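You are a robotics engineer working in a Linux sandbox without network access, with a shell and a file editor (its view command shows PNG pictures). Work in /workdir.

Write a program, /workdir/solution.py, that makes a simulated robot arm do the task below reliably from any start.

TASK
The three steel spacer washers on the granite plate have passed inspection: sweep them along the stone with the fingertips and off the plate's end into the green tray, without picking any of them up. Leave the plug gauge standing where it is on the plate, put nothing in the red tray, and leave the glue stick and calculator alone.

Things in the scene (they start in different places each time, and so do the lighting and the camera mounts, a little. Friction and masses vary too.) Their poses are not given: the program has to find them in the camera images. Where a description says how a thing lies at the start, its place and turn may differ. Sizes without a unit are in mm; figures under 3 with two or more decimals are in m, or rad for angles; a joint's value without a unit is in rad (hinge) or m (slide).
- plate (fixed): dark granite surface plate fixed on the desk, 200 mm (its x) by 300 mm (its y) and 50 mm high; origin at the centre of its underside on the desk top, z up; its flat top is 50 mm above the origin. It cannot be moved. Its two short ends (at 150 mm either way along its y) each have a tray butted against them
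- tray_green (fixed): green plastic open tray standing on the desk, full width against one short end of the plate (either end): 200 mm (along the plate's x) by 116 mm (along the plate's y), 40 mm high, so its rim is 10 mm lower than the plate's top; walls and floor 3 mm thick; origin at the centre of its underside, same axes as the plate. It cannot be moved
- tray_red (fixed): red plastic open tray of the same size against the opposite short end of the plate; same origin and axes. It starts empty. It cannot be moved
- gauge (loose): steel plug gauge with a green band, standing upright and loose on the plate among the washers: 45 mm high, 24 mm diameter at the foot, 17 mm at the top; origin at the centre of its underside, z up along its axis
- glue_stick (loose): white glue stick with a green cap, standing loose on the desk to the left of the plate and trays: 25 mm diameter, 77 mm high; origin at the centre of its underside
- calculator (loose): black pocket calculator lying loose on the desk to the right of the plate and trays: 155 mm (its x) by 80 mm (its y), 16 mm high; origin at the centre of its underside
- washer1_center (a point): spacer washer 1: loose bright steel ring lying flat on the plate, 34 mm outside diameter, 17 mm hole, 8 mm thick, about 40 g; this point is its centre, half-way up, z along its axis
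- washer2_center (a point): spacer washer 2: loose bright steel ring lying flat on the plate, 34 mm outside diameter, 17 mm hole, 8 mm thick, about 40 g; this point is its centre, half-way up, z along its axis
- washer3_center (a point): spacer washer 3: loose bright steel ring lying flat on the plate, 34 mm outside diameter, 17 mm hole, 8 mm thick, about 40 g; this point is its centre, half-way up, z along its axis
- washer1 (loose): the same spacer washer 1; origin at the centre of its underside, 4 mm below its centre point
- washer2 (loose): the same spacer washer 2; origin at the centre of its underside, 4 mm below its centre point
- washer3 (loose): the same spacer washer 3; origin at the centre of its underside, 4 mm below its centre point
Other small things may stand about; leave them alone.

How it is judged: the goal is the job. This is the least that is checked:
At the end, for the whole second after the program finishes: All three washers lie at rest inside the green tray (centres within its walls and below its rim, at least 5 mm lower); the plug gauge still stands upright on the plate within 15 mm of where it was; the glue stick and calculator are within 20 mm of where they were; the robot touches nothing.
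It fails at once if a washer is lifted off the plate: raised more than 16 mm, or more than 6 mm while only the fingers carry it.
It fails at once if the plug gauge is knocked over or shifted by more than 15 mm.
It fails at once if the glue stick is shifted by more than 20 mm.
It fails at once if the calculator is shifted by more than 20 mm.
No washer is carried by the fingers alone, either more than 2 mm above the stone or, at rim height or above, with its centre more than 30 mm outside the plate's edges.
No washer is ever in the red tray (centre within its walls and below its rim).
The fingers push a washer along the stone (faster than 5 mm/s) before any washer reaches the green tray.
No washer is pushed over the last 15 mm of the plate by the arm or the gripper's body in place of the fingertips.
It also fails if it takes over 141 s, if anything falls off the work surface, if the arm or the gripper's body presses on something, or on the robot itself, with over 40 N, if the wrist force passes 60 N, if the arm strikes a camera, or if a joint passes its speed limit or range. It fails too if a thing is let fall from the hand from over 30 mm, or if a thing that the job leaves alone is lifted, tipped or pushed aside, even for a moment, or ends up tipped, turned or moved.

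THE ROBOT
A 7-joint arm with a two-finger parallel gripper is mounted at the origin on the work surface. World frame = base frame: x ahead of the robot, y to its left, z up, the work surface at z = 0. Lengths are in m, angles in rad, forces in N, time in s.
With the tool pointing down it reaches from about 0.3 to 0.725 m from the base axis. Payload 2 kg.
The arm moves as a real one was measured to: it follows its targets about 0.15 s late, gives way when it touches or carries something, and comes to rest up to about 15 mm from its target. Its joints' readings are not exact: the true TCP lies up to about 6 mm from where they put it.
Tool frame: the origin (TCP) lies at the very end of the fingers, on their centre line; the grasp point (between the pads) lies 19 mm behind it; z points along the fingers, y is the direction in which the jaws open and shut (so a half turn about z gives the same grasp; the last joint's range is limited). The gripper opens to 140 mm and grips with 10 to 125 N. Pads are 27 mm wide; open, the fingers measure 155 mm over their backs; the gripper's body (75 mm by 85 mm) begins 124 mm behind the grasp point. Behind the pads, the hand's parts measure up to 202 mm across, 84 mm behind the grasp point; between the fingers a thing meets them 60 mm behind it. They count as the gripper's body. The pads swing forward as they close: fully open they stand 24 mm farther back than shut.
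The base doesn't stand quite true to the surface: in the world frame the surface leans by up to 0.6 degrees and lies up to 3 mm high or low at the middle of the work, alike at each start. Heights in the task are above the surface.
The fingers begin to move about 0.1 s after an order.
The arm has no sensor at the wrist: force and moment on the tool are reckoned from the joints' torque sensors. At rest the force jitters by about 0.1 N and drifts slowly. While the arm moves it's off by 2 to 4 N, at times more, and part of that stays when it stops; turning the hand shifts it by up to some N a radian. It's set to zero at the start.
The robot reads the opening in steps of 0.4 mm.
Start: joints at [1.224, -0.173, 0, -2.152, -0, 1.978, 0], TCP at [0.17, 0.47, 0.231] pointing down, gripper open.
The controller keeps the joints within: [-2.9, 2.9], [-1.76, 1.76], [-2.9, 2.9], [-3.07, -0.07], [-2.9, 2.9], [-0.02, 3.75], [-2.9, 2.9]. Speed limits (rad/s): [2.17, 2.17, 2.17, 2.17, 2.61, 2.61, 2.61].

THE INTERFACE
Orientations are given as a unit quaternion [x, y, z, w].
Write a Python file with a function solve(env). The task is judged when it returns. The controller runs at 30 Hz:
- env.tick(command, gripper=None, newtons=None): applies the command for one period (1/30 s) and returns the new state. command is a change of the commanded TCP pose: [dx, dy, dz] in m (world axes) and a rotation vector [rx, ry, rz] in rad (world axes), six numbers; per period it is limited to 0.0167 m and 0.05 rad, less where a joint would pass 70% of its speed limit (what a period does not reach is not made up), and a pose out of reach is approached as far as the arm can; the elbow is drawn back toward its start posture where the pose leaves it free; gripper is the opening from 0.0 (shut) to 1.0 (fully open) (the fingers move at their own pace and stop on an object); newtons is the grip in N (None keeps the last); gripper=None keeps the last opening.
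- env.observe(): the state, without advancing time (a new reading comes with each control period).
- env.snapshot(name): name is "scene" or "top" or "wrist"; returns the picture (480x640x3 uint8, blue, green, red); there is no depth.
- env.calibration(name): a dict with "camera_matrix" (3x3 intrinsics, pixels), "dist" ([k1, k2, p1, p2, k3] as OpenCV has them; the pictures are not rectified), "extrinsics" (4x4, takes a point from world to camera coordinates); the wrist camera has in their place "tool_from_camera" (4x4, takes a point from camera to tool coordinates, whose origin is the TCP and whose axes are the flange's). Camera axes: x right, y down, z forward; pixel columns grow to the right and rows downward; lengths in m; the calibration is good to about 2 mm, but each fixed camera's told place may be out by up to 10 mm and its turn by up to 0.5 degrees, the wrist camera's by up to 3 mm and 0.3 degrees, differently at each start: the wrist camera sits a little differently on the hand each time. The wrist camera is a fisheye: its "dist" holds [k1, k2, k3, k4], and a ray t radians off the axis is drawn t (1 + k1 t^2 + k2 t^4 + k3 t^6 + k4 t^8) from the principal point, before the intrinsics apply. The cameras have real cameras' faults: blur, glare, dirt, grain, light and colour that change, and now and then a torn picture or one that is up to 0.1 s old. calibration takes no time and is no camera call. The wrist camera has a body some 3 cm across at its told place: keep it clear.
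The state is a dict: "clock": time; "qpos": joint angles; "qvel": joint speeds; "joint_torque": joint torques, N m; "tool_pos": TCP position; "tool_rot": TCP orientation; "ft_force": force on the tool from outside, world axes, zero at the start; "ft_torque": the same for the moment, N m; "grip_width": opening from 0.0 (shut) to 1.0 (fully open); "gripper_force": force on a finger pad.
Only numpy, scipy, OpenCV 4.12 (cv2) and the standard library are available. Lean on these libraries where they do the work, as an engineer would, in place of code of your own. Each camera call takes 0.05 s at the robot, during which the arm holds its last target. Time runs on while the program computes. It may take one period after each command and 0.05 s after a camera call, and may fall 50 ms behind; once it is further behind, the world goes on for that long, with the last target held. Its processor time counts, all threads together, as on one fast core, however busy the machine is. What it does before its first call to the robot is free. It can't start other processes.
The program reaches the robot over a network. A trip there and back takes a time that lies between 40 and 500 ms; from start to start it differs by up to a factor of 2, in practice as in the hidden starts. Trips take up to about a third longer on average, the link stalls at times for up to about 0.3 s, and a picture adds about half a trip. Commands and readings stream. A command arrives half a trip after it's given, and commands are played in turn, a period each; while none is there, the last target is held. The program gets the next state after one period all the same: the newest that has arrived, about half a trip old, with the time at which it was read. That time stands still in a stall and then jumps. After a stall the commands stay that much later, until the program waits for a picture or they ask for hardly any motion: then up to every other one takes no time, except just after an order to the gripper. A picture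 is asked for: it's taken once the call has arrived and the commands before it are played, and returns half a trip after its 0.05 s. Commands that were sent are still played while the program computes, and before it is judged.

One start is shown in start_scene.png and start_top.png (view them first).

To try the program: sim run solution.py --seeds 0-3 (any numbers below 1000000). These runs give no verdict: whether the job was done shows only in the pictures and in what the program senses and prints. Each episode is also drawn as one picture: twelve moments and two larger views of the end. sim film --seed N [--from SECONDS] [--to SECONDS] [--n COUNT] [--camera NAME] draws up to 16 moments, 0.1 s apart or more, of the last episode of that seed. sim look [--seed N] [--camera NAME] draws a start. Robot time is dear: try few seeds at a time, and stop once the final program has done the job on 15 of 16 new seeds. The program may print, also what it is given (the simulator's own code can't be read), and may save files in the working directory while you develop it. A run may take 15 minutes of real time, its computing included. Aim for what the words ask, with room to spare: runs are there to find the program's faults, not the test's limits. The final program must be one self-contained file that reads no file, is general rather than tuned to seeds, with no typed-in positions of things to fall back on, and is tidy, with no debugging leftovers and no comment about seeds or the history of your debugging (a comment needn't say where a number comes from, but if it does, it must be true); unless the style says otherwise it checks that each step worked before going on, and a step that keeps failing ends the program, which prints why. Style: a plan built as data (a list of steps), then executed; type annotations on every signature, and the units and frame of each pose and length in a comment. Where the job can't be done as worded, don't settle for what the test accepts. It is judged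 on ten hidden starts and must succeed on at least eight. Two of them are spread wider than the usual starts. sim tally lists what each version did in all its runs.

View /workdir/start_scene.png

View /workdir/start_top.png

```bash
cd /workdir; ls -la; sim --help; sim run --help; sim look --help; sim film --help; nproc; python3 -c "import cv2,scipy;print(cv2.__version__,scipy.__version__)"
```

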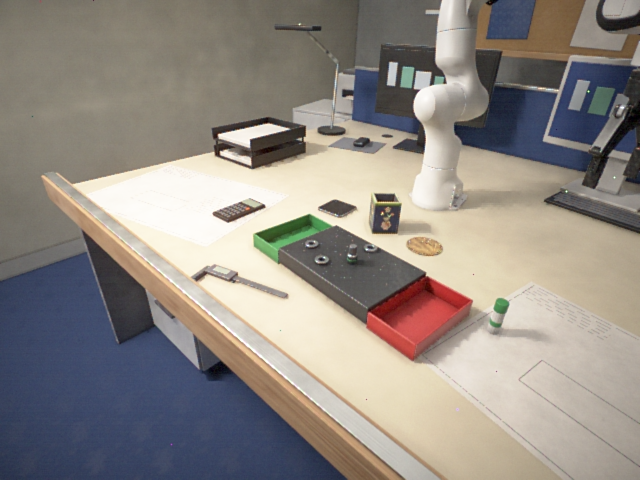

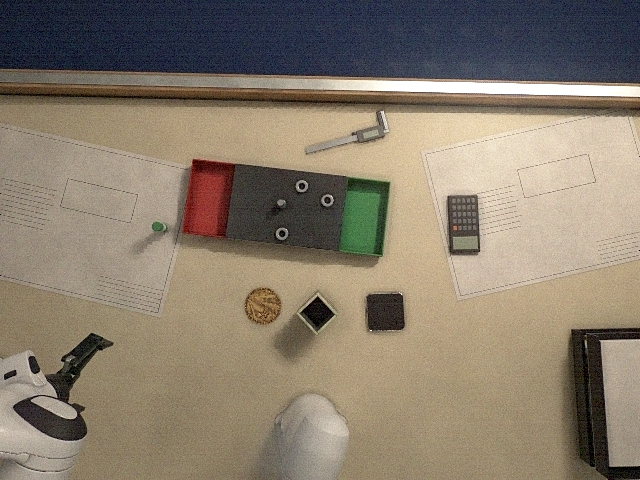

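```text
total 1012
drwxr-xr-x  3 agent agent   4096 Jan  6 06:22 .
drwxr-xr-x 23 root  root    4096 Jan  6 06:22 ..
drwxr-xr-x  2 agent agent   4096 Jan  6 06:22 pics
-rw-r--r--  1 agent agent 398260 Jan  1  1970 start_scene.png
-rw-r--r--  1 agent agent 619047 Jan  1  1970 start_top.png
usage: sim [-h] {run,look,film,tally} ...

positional arguments:
  {run,look,film,tally}

options:
  -h, --help            show this help message and exit
usage: sim run [-h] [--seeds SEEDS] [--film] program

positional arguments:
  program

options:
  -h, --help     show this help message and exit
  --seeds SEEDS
  --film
usage: sim look [-h] [--seed SEED] [--camera CAMERA]

options:
  -h, --help       show this help message and exit
  --seed SEED
  --camera CAMERA
usage: sim film [-h] [--seed SEED] [--from START] [--to STOP] [--n N]
                [--camera CAMERA]

options:
  -h, --help       show this help message and exit
  --seed SEED
  --from START
  --to STOP
  --n N
  --camera CAMERA
4
4.12.0 1.16.1
```

```bash
cd /workdir; for s in 0 1 2 3 4 5 6 7; do sim look --seed $s --camera top; done; sim look --seed 0 --camera wrist; sim look --seed 0; ls pics; sim tally
```

```text
picture: /workdir/pics/look_1.png
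picture: /workdir/pics/look_2.png
picture: /workdir/pics/look_3.png
picture: /workdir/pics/look_4.png
picture: /workdir/pics/look_5.png
picture: /workdir/pics/look_6.png
picture: /workdir/pics/look_7.png
picture: /workdir/pics/look_8.png
picture: /workdir/pics/look_9.png
picture: /workdir/pics/look_10.png
look_1.png
look_10.png
look_2.png
look_3.png
look_4.png
look_5.png
look_6.png
look_7.png
look_8.png
look_9.png
no runs yet
```

```bash
cd /workdir; python3 -c "
import cv2,numpy as np
I=[cv2.imread(f'pics/look_{i}.png') for i in range(1,11)]
print([i.shape for i in I])
I2=[i[60:380,80:560] for i in I[:8]]
cv2.imwrite('m.png',np.vstack([np.hstack(I2[i:i+2]) for i in (0,2,4,6)]))
cv2.imwrite('m2.png',np.hstack(I[8:]))"
```

View /workdir/m.png

View /workdir/m2.png

```text
[(480, 640, 3), (480, 640, 3), (480, 640, 3), (480, 640, 3), (480, 640, 3), (480, 640, 3), (480, 640, 3), (480, 640, 3), (480, 640, 3), (480, 640, 3)]
```

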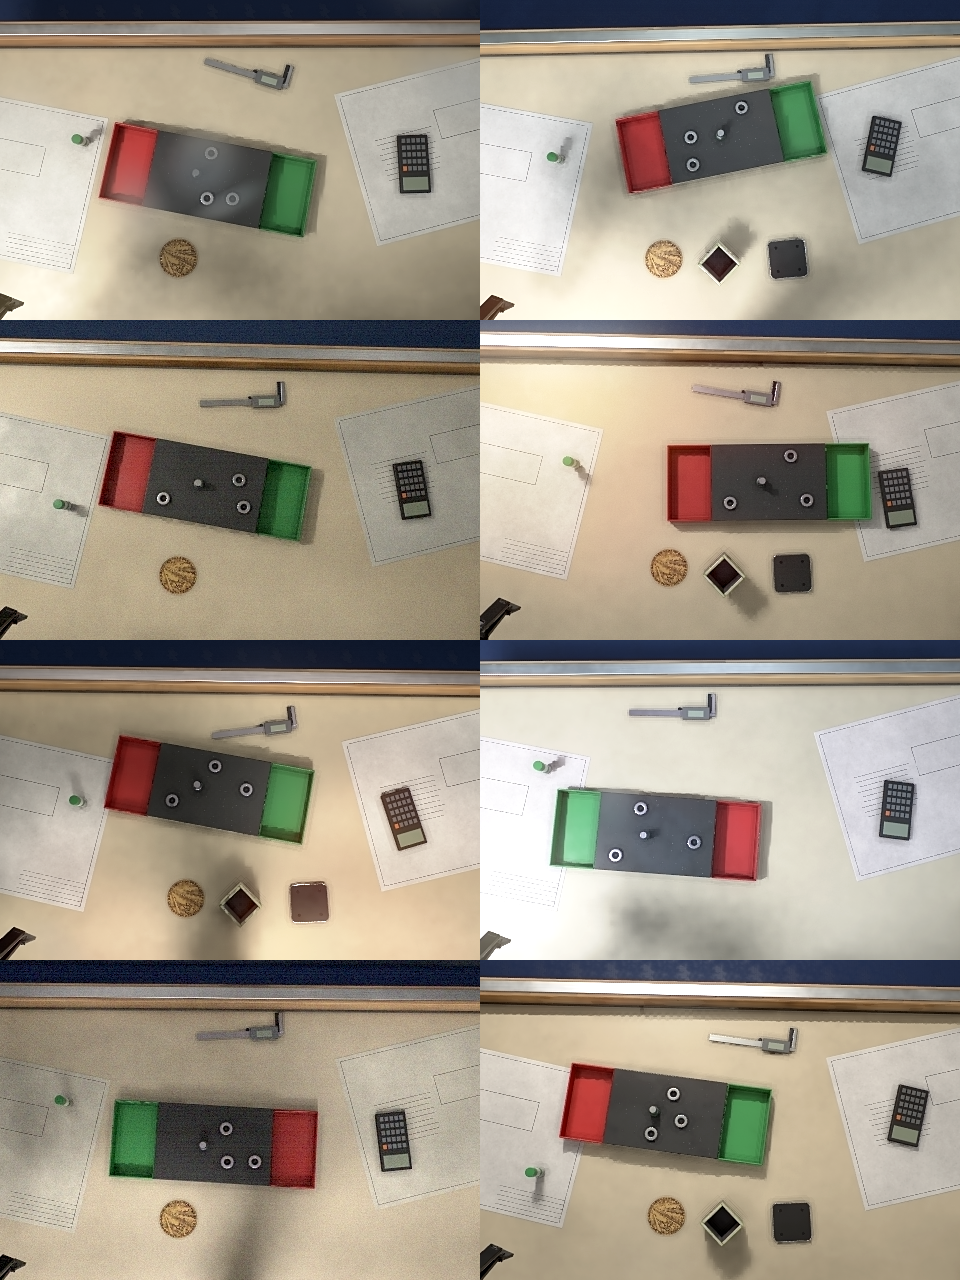

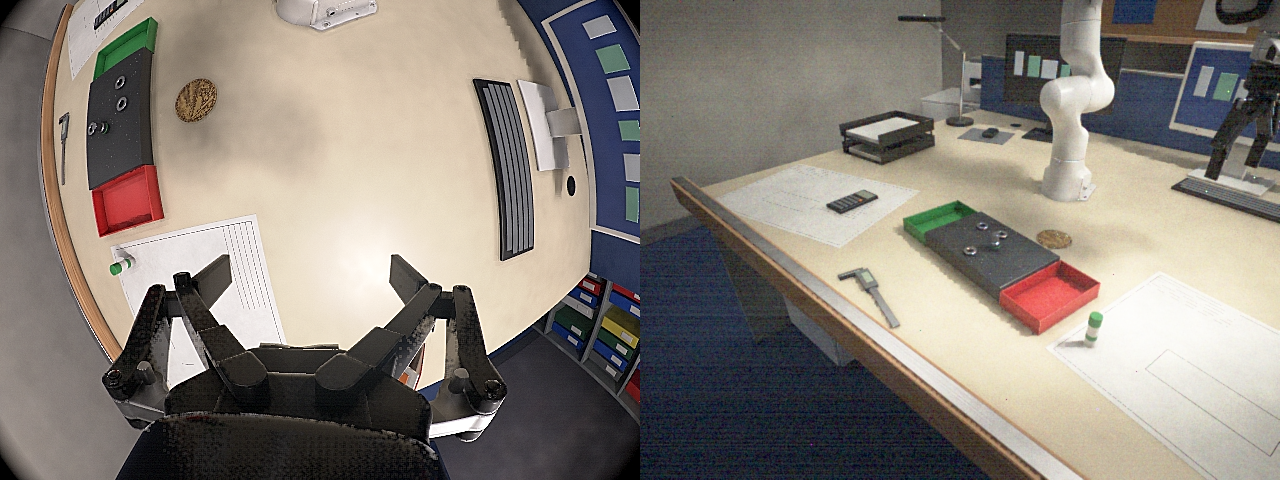

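```bash
cd /workdir; mkdir -p dev; cat > dev/probe.py <<'E'
import numpy as np, cv2, pickle
from scipy.spatial.transform import Rotation as R
def solve(env):
    cal={n:env.calibration(n) for n in ('top','scene','wrist')}
    np.set_printoptions(precision=4,suppress=True)
    print(cal); s=env.observe(); print(s)
    log=[];shots=[]
    def shot(n):
        im=env.snapshot(n); shots.append((n,im,env.observe()))
    for n in ('top','top','top','scene','wrist'): shot(n)
    P=np.array(s['tool_pos']);Q=R.from_quat(s['tool_rot'])
    def go(p,yaw,T,g=None,hold=30):
        nonlocal P,Q
        q=R.from_euler('z',yaw)*R.from_euler('x',np.pi)
        p0=P.copy();q0=Q;rv=(q*q0.inv()).as_rotvec();n=int(T*30)
        for i in range(1,n+1+hold):
            u=min(i/n,1);u=u*u*(3-2*u)
            pn=p0+(np.array(p)-p0)*u;qn=R.from_rotvec(rv*u)*q0
            s=env.tick(np.r_[pn-P,(qn*Q.inv()).as_rotvec()],g)
            P,Q=pn,qn;log.append((P.copy(),Q.as_quat(),s))
        print(p,yaw,np.array(s['tool_pos'])-P,(R.from_quat(s['tool_rot'])*Q.inv()).as_rotvec(),s['ft_force'],s['qpos'],s['grip_width'],s['clock'])
    y0=np.arctan2(Q.as_matrix()[1,0],Q.as_matrix()[0,0]);print(y0,Q.as_matrix())
    c=np.array(cal['wrist']['tool_from_camera'])[:3,3]
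    y=np.pi/2 if abs(y0-1.224)<.3 else -np.pi/2
    go([.52,.1,.22],y,3,0.0); shot('wrist');shot('scene')
    go([.52,.1,.16],y,1,0.14); shot('wrist');shot('scene');shot('top')
    go([.52,0,.14],y,2); shot('wrist')
    go([.52,-.1,.14],y,2); shot('wrist')
    pickle.dump((cal,log,shots),open('dev/probe.pkl','wb'))
E
sim run dev/probe.py --seeds 0
```

```text
seed 0: ran (20.07 s)
  peaks (forces smoothed over 0.04 s; joint_speed as a share of its limit): {'wrist_N': 0.88, 'joint_speed': 0.26}
  printed:
    {'top': {'camera_matrix': array([[493.37,   0.  , 316.42],
           [  0.  , 493.37, 217.2 ],
           [  0.  ,   0.  ,   1.  ]]), 'dist': array([0., 0., 0., 0., 0.]), 'extrinsics': array([[-0.0102, -0.9999,  0.0045, -0.009 ],
           [-0.9958,  0.0097, -0.0907,  0.5628],
           [ 0.0906, -0.0054, -0.9959,  1.2668],
           [ 0.    ,  0.    ,  0.    ,  1.    ]])}, 'scene': {'camera_matrix': array([[380.1,   0. , 319.6],
           [  0. , 380.1, 242.3],
           [  0. ,   0. ,   1. ]]), 'dist': array([0., 0., 0., 0., 0.]), 'extrinsics': array([[-0.6583,  0.7526,  0.0147,  0.3553],
           [ 0.3884,  0.3562, -0.8498, -0.1638],
           [-0.6449, -0.5537, -0.5268,  1.3534],
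           [ 0.    ,  0.    ,  0.    ,  1.    ]])}, 'wrist': {'camera_matrix': array([[247.508,   0.   , 319.156],
           [  0.   , 247.568, 237.292],
           [  0.   ,   0.   ,   1.   ]]), 'dist': array([-0.0224,  0.0009, -0.0002, -0.0004]), 'tool_from_camera': array([[-0.0003,  0.9794,  0.2021, -0.0671],
           [-1.    , -0.0001, -0.0012, -0.0095],
           [-0.0012, -0.2021,  0.9794, -0.2237],
           [ 0.    ,  0.    ,  0.    ,  1.    ]])}}
    {'clock': 0.0, 'qpos': array([ 1.224 , -0.1719,  0.    , -2.1512, -0.    ,  1.9783,  0.    ]), 'qvel': array([-0.0014, -0.0003, -0.0013, -0.0001,  0.0006,  0.0026,  0.0002]), 'joint_torque': array([ -0.1959, -25.6523,  -0.3682,  24.0353,   0.6472,   2.6016,
            -0.0797]), 'tool_pos': array([0.17  , 0.4703, 0.2307]), 'tool_rot': array([ 0.8185,  0.5745, -0.0004,  0.0003]), 'ft_force': array([0., 0., 0.]), 'ft_torque': array([-0.0038, -0.0025, -0.0058]), 'gripper_force': 0.0, 'grip_width': 0.999842857142857}
    1.2239985762171435 [[ 0.3399  0.9405 -0.0003]
     [ 0.9405 -0.3399 -0.0009]
     [-0.0009  0.     -1.    ]]
    [0.52, 0.1, 0.22] 1.5707963267948966 [-0.0054 -0.0033 -0.0008] [-0.0098  0.0029 -0.0117] [-2.5048  0.9856 -1.3521] [ 0.555  -0.0962 -0.353  -2.0897 -0.0463  1.9941 -1.3364] 0.0 6.6
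    [0.52, 0.1, 0.16] 1.5707963267948966 [-0.0057 -0.0043  0.0002] [-0.0185  0.0218 -0.0115] [-2.9743 -0.175   0.1214] [ 0.3742 -0.021  -0.1816 -2.1607 -0.0206  2.115  -1.3557] 0.14064285714285713 9.7083
    [0.52, 0, 0.14] 1.5707963267948966 [-0.0059 -0.0033  0.0003] [-0.0138  0.0275 -0.0111] [-3.6307  1.4972 -0.2053] [ 0.1319 -0.021  -0.1301 -2.2151 -0.0197  2.1666 -1.5466] 0.14064285714285713 14.4083
    [0.52, -0.1, 0.14] 1.5707963267948966 [-0.0103 -0.0012 -0.0003] [-0.0088  0.0207 -0.0111] [-4.3987 -1.8014 -2.8499] [-0.0755 -0.0124 -0.1132 -2.2083 -0.0169  2.1773 -1.7387] 0.14064285714285713 17.9833
seed 0 drawn, picture: /workdir/pics/film_1_0.png
1 run
```

```bash
cd /workdir; python3 -c "
import cv2,numpy as np,pickle
cal,log,shots=pickle.load(open('dev/probe.pkl','rb'))
for n,im,s in shots: print(n,s['clock'])
I=[shots[i][1] for i in (5,6,7,8,10,11)]
cv2.imwrite('m.png',np.vstack([np.hstack(I[i:i+2]) for i in (0,2,4)]))
np.set_printoptions(precision=1,suppress=True)
for P,Q,s in log[::6]: print(round(s['clock'],2),P*1e3,(s['tool_pos']-P)*1e3,s['ft_force'],round(s['grip_width'],2))
"; python3 -c "import matplotlib"
```

View /workdir/m.png

```text
top 0.3833
top 0.95
top 1.5083
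scene 2.0583
wrist 2.6
wrist 7.15
scene 7.7083
wrist 10.3083
scene 10.8667
top 11.4083
wrist 14.9833
wrist 18.6
2.62 [170.1 470.2 230.7] [-0.1  0.1  0. ] [ 0.4 -0.4 -0.3] 1.0
2.83 [176.  463.9 230.5] [-6.   6.4  0.2] [ 0.3 -0.3 -0.4] 1.0
3.03 [189.8 449.4 230.1] [-19.8  20.9   0.6] [ 0.4 -0.4 -0.6] 1.0
3.22 [210.2 427.8 229.5] [-39.7  42.3   1.1] [-0.1  0.1 -0.1] 0.69
3.43 [236.  400.5 228.7] [-53.7  61.7  -0.6] [-3.   1.1 -2.3] 0.3
3.62 [265.9 368.8 227.8] [-64.8  76.1  -0.7] [-1.3 -0.9 -2.5] 0.0
3.83 [298.8 334.  226.8] [-73.4  85.    0.6] [-1.2  1.  -1.1] 0.0
4.02 [333.3 297.5 225.7] [-80.3  91.3   1.1] [-2.2  3.7 -0.8] 0.0
4.22 [368.3 260.5 224.6] [-83.3  93.4   1.3] [ 0.4  1.2 -0.6] 0.0
4.43 [402.4 224.4 223.6] [-82.6  90.6   1.6] [-1.3  2.5 -0.5] 0.0
4.63 [434.4 190.6 222.6] [-81.6  85.9   1.3] [-3.   1.5 -1.3] 0.0
4.83 [463.1 160.2 221.7] [-81.8  76.3   0.4] [-1.9  0.9 -1.4] 0.0
5.03 [487.3 134.6 221. ] [-76.7  67.3   2.6] [-1.2  0.4  1. ] 0.0
5.23 [505.6 115.2 220.4] [-64.5  54.2   2.1] [-1.7  1.1 -1.1] 0.0
5.43 [516.9 103.3 220.1] [-48.4  35.9   1.1] [-2.4 -2.  -1.3] 0.0
5.62 [520. 100. 220.] [-31.1  18.    0.5] [-3.   1.  -2.4] 0.0
5.83 [520. 100. 220.] [-14.9   2.4  -0.5] [-2.8  2.  -1.8] 0.0
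6.02 [520. 100. 220.] [-6.9 -4.2 -1.3] [-3.   1.3 -1.3] 0.0
6.23 [520. 100. 220.] [-5.6 -3.  -1.5] [-2.5  0.7 -2.1] 0.0
6.42 [520. 100. 220.] [-5.5 -3.  -1. ] [-2.6  1.1 -1.8] 0.0
7.74 [520.  100.  219.8] [-5.5 -3.5 -0.9] [-2.7  1.9 -1.7] 0.0
7.94 [520.  100.  211.7] [-5.5 -3.5  7.2] [-2.7  2.  -1.8] 0.0
8.14 [520. 100. 196.] [-5.5 -3.5 23. ] [-2.6  2.  -1.6] 0.0
8.34 [520.  100.  178.3] [-5.9 -3.5 39.1] [-3.6  0.4  1.1] 0.14
8.54 [520.  100.  164.4] [-6.8 -4.1 42.2] [-2.6  2.1 -0. ] 0.14
8.74 [520. 100. 160.] [-6.7 -4.4 27.1] [-2.5  1.3 -1. ] 0.14
8.94 [520. 100. 160.] [-6.6 -4.6 10.3] [-4.7 -0.1 -0.5] 0.14
9.15 [520. 100. 160.] [-6.4 -4.6  0.7] [-3.6  0.4 -1.1] 0.14
9.34 [520. 100. 160.] [-5.8 -4.4  0.1] [-2.9  0.4  0.7] 0.14
9.55 [520. 100. 160.] [-5.7 -4.4  0.2] [-3.   0.1  0.3] 0.14
11.45 [520.   99.9 160. ] [-5.7 -4.3  0.3] [-3.2 -0.3  0.6] 0.14
11.65 [520.   96.2 159.2] [-5.7 -0.6  1. ] [-3.1 -0.2  0.7] 0.14
11.85 [520.   88.  157.6] [-5.7  7.7  2.7] [-3.1 -0.4  0.7] 0.14
12.05 [520.   76.3 155.3] [-5.5 18.1  5. ] [-3.2 -0.1 -0.7] 0.14
12.25 [520.   62.4 152.5] [-5.2 25.2  6.7] [-3.9  2.3 -0.2] 0.14
12.45 [520.   47.5 149.5] [-5.  29.9  7.1] [-3.2  1.6 -1.4] 0.14
12.65 [520.   32.8 146.6] [-4.8 31.9  7. ] [-2.4  1.6 -0.9] 0.14
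12.85 [520.   19.5 143.9] [-4.7 30.9  6.4] [-2.7  0.9 -0. ] 0.14
13.06 [520.    8.9 141.8] [-4.9 26.5  5.4] [-1.3  1.  -0. ] 0.14
13.25 [520.    2.  140.4] [-5.1 20.2  4.2] [-4.3 -0.  -2.2] 0.14
13.45 [520.   0. 140.] [-5.5 10.3  2.4] [-5.5  2.4 -0.3] 0.14
13.65 [520.   0. 140.] [-5.8  1.6  1. ] [-3.3 -1.3 -2.3] 0.14
13.86 [520.   0. 140.] [-6.  -3.1  0.3] [-2.5  0.7 -0.3] 0.14
14.06 [520.   0. 140.] [-5.9 -3.4  0.2] [-3.7  2.2 -0.4] 0.14
14.26 [520.   0. 140.] [-5.9 -3.1  0.3] [-3.7  1.8 -0.2] 0.14
15.01 [520.   -0.1 140. ] [-5.9 -3.3  0.3] [-3.7  1.3 -0.4] 0.14
15.22 [520.   -3.8 140. ] [-5.9  0.4  0.3] [-3.8  1.2 -0.1] 0.14
15.42 [520. -12. 140.] [-5.9  8.7  0.3] [-4.   1.  -0.5] 0.14
15.62 [520.  -23.7 140. ] [-5.9 19.1  0.3] [-1.7  0.9 -0.1] 0.14
15.82 [520.  -37.6 140. ] [-6.  26.6  0.3] [-3.3  1.7 -1.7] 0.14
16.01 [520.  -52.5 140. ] [-6.2 31.7  0.3] [-3.6  2.5 -0. ] 0.14
16.22 [520.  -67.2 140. ] [-6.7 33.3  0.4] [-3.5  1.4  0.1] 0.14
16.4 [520.  -80.5 140. ] [-7.3 33.8  0.4] [-4.2  0.4 -1.8] 0.14
16.62 [520.  -91.1 140. ] [-8.4 28.5  0.6] [-3.7  1.1 -1.1] 0.14
16.82 [520. -98. 140.] [-9.3 23.9  0.6] [-2.7  0.8 -2.6] 0.14
17.01 [ 520. -100.  140.] [-10.   16.    0.2] [-2.7 -1.4 -0.1] 0.14
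17.22 [ 520. -100.  140.] [-10.8   5.1  -0.2] [-3.6  0.9 -1.2] 0.14
17.42 [ 520. -100.  140.] [-10.5  -0.1  -0.1] [-2.9 -1.3 -1.7] 0.14
17.62 [ 520. -100.  140.] [-10.3  -1.2  -0.3] [-4.2 -2.4 -3.2] 0.14
17.82 [ 520. -100.  140.] [-10.3  -1.1  -0.3] [-4.4 -1.8 -3. ] 0.14
Traceback (most recent call last):
  File "<string>", line 1, in <module>
    import matplotlib
ModuleNotFoundError: No module named 'matplotlib'
```

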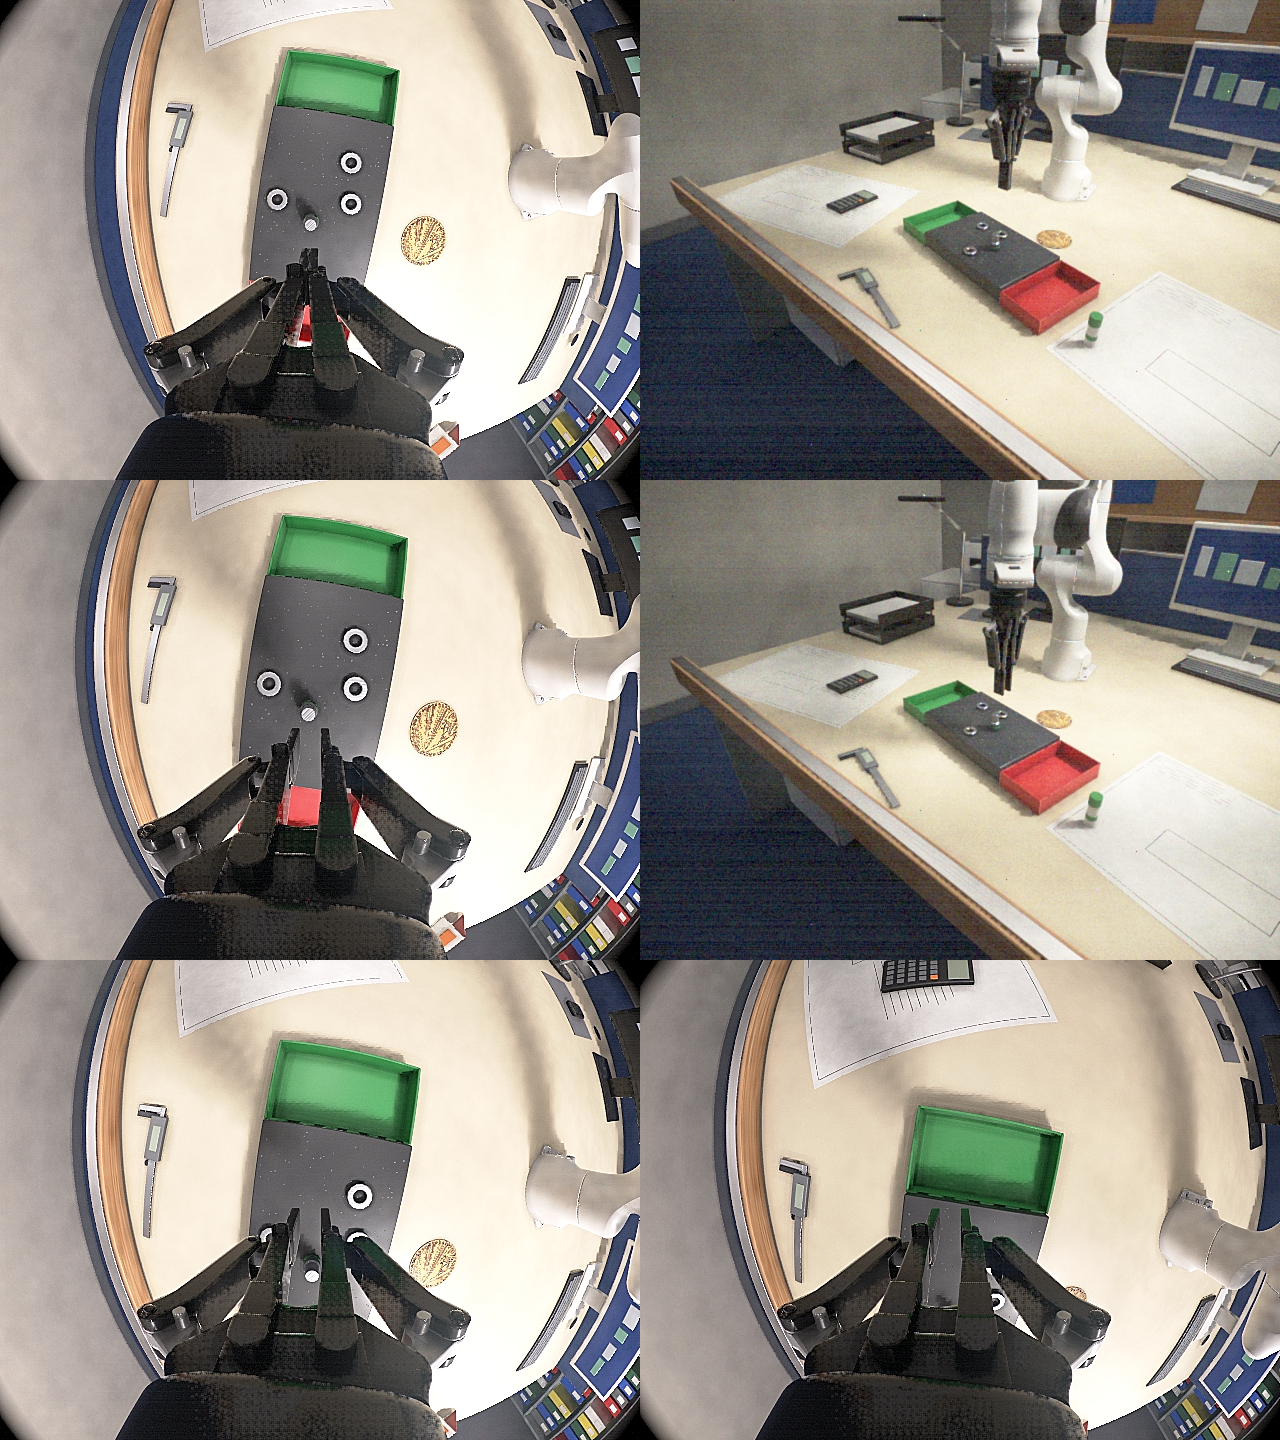

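```bash
cd /workdir; python3 -c "
import cv2,numpy as np,pickle
from scipy.spatial.transform import Rotation as R
cal,log,shots=pickle.load(open('dev/probe.pkl','rb'))
c=cal['wrist'];T=np.linalg.inv(c['tool_from_camera'])
im=shots[11][1];a=cv2.resize(im[200:360,230:390],None,fx=5,fy=5,interpolation=cv2.INTER_CUBIC)
a=(255*(a/255.)**.6).astype(np.uint8)
for z in (0,-.045,-.065):
  for y in (-.02,-.01,.01,.02):
    p=(T@[-.0135,y,z,1])[:3];u=cv2.fisheye.projectPoints(p.reshape(1,1,3),np.zeros(3),np.zeros(3),c['camera_matrix'],c['dist'])[0].ravel()
    cv2.circle(a,tuple(((u-[230,200]+.5)*5).astype(int)),3,(0,0,255),-1)
b=cv2.resize(shots[8][1][80:240,300:460],None,fx=5,fy=5,interpolation=cv2.INTER_CUBIC)
cv2.imwrite('m.png',np.hstack([a,b]))
"
```

View /workdir/m.png

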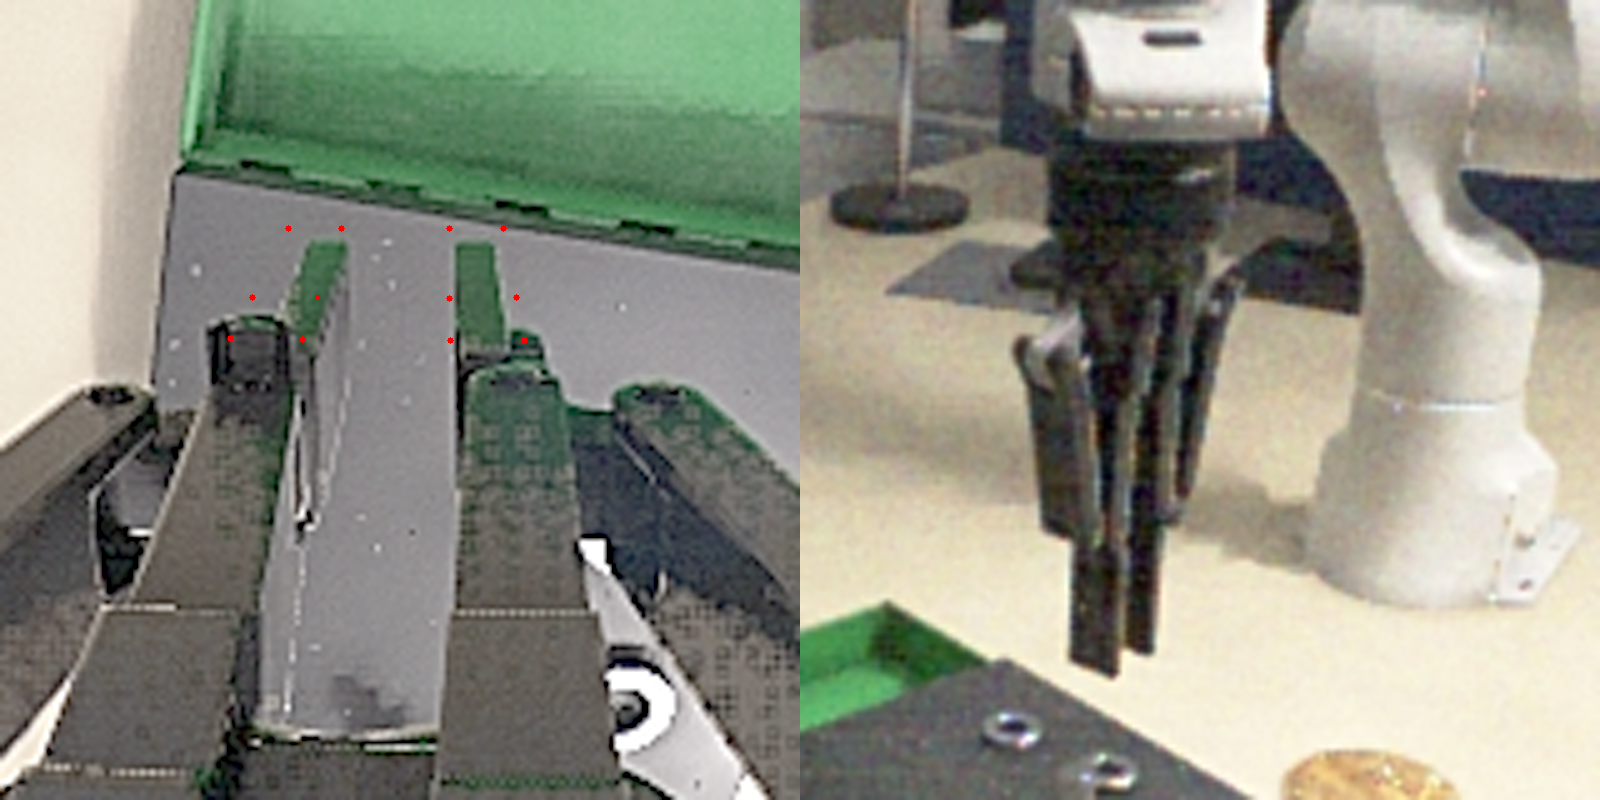

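```bash
cd /workdir; for s in $(seq 8 39); do sim look --seed $s --camera top >/dev/null; done
cat > dev/percep.py <<'E'
from __future__ import annotations

import itertools
from dataclasses import dataclass, field
from typing import Any, Callable

import cv2
import numpy as np
from scipy.spatial.transform import Rotation

Array = np.ndarray
PLATE_HALF = np.array([0.150, 0.100])
PLATE_TOP = 0.050
TRAY_LENGTH = 0.116
TRAY_RIM = 0.040
WASHER_RADIUS, WASHER_HOLE, WASHER_HEIGHT = 0.017, 0.0085, 0.008
GAUGE_RADIUS, GAUGE_TOP_RADIUS, GAUGE_HEIGHT = 0.012, 0.0085, 0.045
PIXEL = 0.001
class Failure(Exception): pass
def unit(a): return np.stack([np.cos(a), np.sin(a)], -1)
@dataclass
class Plate:
    centre: Array
    yaw: float
    def to_world(self, uv): 
        return self.centre + uv @ np.array([unit(self.yaw), unit(self.yaw + np.pi / 2)])
    def from_world(self, xy):
        return (xy - self.centre) @ np.array([unit(self.yaw), unit(self.yaw + np.pi / 2)]).T
@dataclass
class View:
    image: Array
    calibration: dict
    camera_from_world: Array
    def project(self, points):
        local = points.reshape(-1, 1, 3) @ self.camera_from_world[:3, :3].T + self.camera_from_world[:3, 3]
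        model = cv2.fisheye if "tool_from_camera" in self.calibration else cv2
        pixels, _ = model.projectPoints(local, np.zeros(3), np.zeros(3), np.asarray(self.calibration["camera_matrix"], float), np.asarray(self.calibration["dist"], float))
        return pixels.reshape(*points.shape[:-1], 2)
    def plan_view(self, plate, half, z, pixel=PIXEL):
        n = np.round(half / pixel).astype(int)
        size = 2*n+1
        cells = size // 8
        axes = [((np.arange(c)+.5)*s/c-.5-k)*pixel for c,s,k in zip(cells,size,n)]
        xy = plate.to_world(np.stack(np.meshgrid(*axes), -1))
        pixels = self.project(np.dstack([xy, np.full(xy.shape[:2], z)])).astype(np.float32)
        return cv2.remap(self.image, cv2.resize(pixels, tuple(size)), None, cv2.INTER_LINEAR).astype(np.float32)
def tints(image):
    b, g, r = cv2.split(cv2.GaussianBlur(image, (0, 0), 1.0) + 15)
    return np.log(g / np.maximum(r, b)), np.log(r / np.maximum(g, b))
def find_plate(view):
    pixel=.004; area=Plate(np.array([.55,0]),0.); half=np.array([.36,.6])
    im=view.plan_view(area,half,TRAY_RIM,pixel)
    green,red=tints(im)
    green=np.clip((green-.03)/.15,0,1); red=np.clip((red-.25)/.2,0,1)
    dark=cv2.cvtColor(im,cv2.COLOR_BGR2GRAY)
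    best=(-1,None)
    off=PLATE_HALF[0]+TRAY_LENGTH/2
    for yaw in np.radians(np.arange(0,360,3)):
        pass
    cs=[]
    for t in (green,red):
        m=cv2.morphologyEx((t>.5).astype(np.uint8),cv2.MORPH_OPEN,np.ones((5,5)))
        c=max(cv2.findContours(m,cv2.RETR_EXTERNAL,cv2.CHAIN_APPROX_SIMPLE)[0],key=cv2.contourArea)
        r=cv2.minAreaRect(c); cs.append(area.to_world(np.array(r[0])*pixel-half)); print(np.round(np.sort(r[1])*4),end=' ')
    d=cs[0]-cs[1]; print(round(np.hypot(*d),3),end=' ')
    return Plate((cs[0]+cs[1])/2,np.arctan2(d[1],d[0]))
E
cat > dev/t1.py <<'E'
from percep import *
import pickle
cal=pickle.load(open('dev/probe.pkl','rb'))[0]['top']
O=[]
for i in list(range(1,9))+list(range(11,43)):
    v=View(cv2.imread(f'pics/look_{i}.png'),cal,cal['extrinsics'])
    p=find_plate(v);print(p.centre.round(3),np.degrees(p.yaw).round())
    O.append(v.plan_view(p,np.array([.18,.11]),.05).astype(np.uint8))
cv2.imwrite('m.png',np.vstack([np.hstack(O[i:i+5]) for i in range(0,40,5)]))
E
python3 dev/t1.py
```

View /workdir/m.png

```text
[123. 206.] [119. 202.] 0.416 [0.508 0.059] -102.0
[121. 204.] [117. 199.] 0.411 [ 0.617 -0.027] -79.0
[121. 199.] [116. 198.] 0.409 [0.541 0.067] -101.0
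[120. 200.] [116. 200.] 0.41 [ 0.546 -0.151] -90.0
[115. 195.] [116. 199.] 0.402 [0.585 0.058] -101.0
[115. 204.] [115. 199.] 0.416 [0.469 0.142] 85.0
[122. 203.] [119. 203.] 0.41 [0.495 0.045] 86.0
[124. 205.] [118. 203.] 0.411 [0.572 0.117] -98.0
[124. 205.] [120. 204.] 0.412 [0.544 0.021] 95.0
[120. 201.] [117. 198.] 0.407 [ 0.598 -0.012] 97.0
[119. 203.] [118. 202.] 0.408 [ 0.631 -0.131] -100.0
[117. 196.] [109. 185.] 0.407 [ 0.581 -0.126] 79.0
[121. 203.] [117. 201.] 0.412 [0.564 0.16 ] -98.0
[122. 201.] [108. 192.] 0.405 [0.597 0.137] -96.0
[123. 207.] [116. 203.] 0.413 [0.639 0.024] 96.0
[119. 202.] [115. 201.] 0.408 [0.643 0.001] 78.0
[117. 198.] [116. 197.] 0.406 [0.449 0.084] -93.0
[122. 204.] [121. 204.] 0.413 [ 0.548 -0.045] 85.0
[120. 202.] [116. 200.] 0.406 [ 0.635 -0.032] 79.0
[122. 200.] [116. 199.] 0.409 [0.466 0.117] 79.0
[116. 204.] [108. 196.] 0.412 [ 0.628 -0.048] 90.0
[119. 201.] [117. 203.] 0.412 [ 0.595 -0.092] 81.0
[124. 207.] [121. 206.] 0.418 [ 0.552 -0.132] 93.0
[116. 180.] [120. 202.] 0.406 [ 0.551 -0.079] -102.0
[120. 200.] [118. 202.] 0.412 [ 0.5   -0.078] -92.0
[117. 195.] [116. 200.] 0.407 [ 0.574 -0.161] -92.0
[119. 207.] [112. 198.] 0.409 [ 0.61  -0.114] 93.0
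[122. 201.] [118. 201.] 0.406 [ 0.5   -0.149] -96.0
[120. 200.] [118. 201.] 0.407 [0.492 0.041] -102.0
[119. 201.] [122. 210.] 0.416 [ 0.536 -0.036] -94.0
[121. 202.] [119. 203.] 0.415 [0.476 0.09 ] 93.0
[116. 192.] [120. 200.] 0.406 [ 0.502 -0.083] -92.0
[ 86. 186.] [120. 203.] 0.403 [0.566 0.104] 86.0
[126. 210.] [120. 206.] 0.419 [ 0.625 -0.112] -97.0
[116. 196.] [120. 200.] 0.406 [0.633 0.003] 91.0
[123. 204.] [118. 204.] 0.417 [ 0.596 -0.123] 101.0
[119. 199.] [120. 202.] 0.414 [0.536 0.052] -94.0
[121. 199.] [121. 201.] 0.413 [0.574 0.063] -85.0
[120. 200.] [112. 196.] 0.412 [ 0.627 -0.166] 91.0
[120. 207.] [112. 124.] 0.412 [0.53  0.054] 90.0
```

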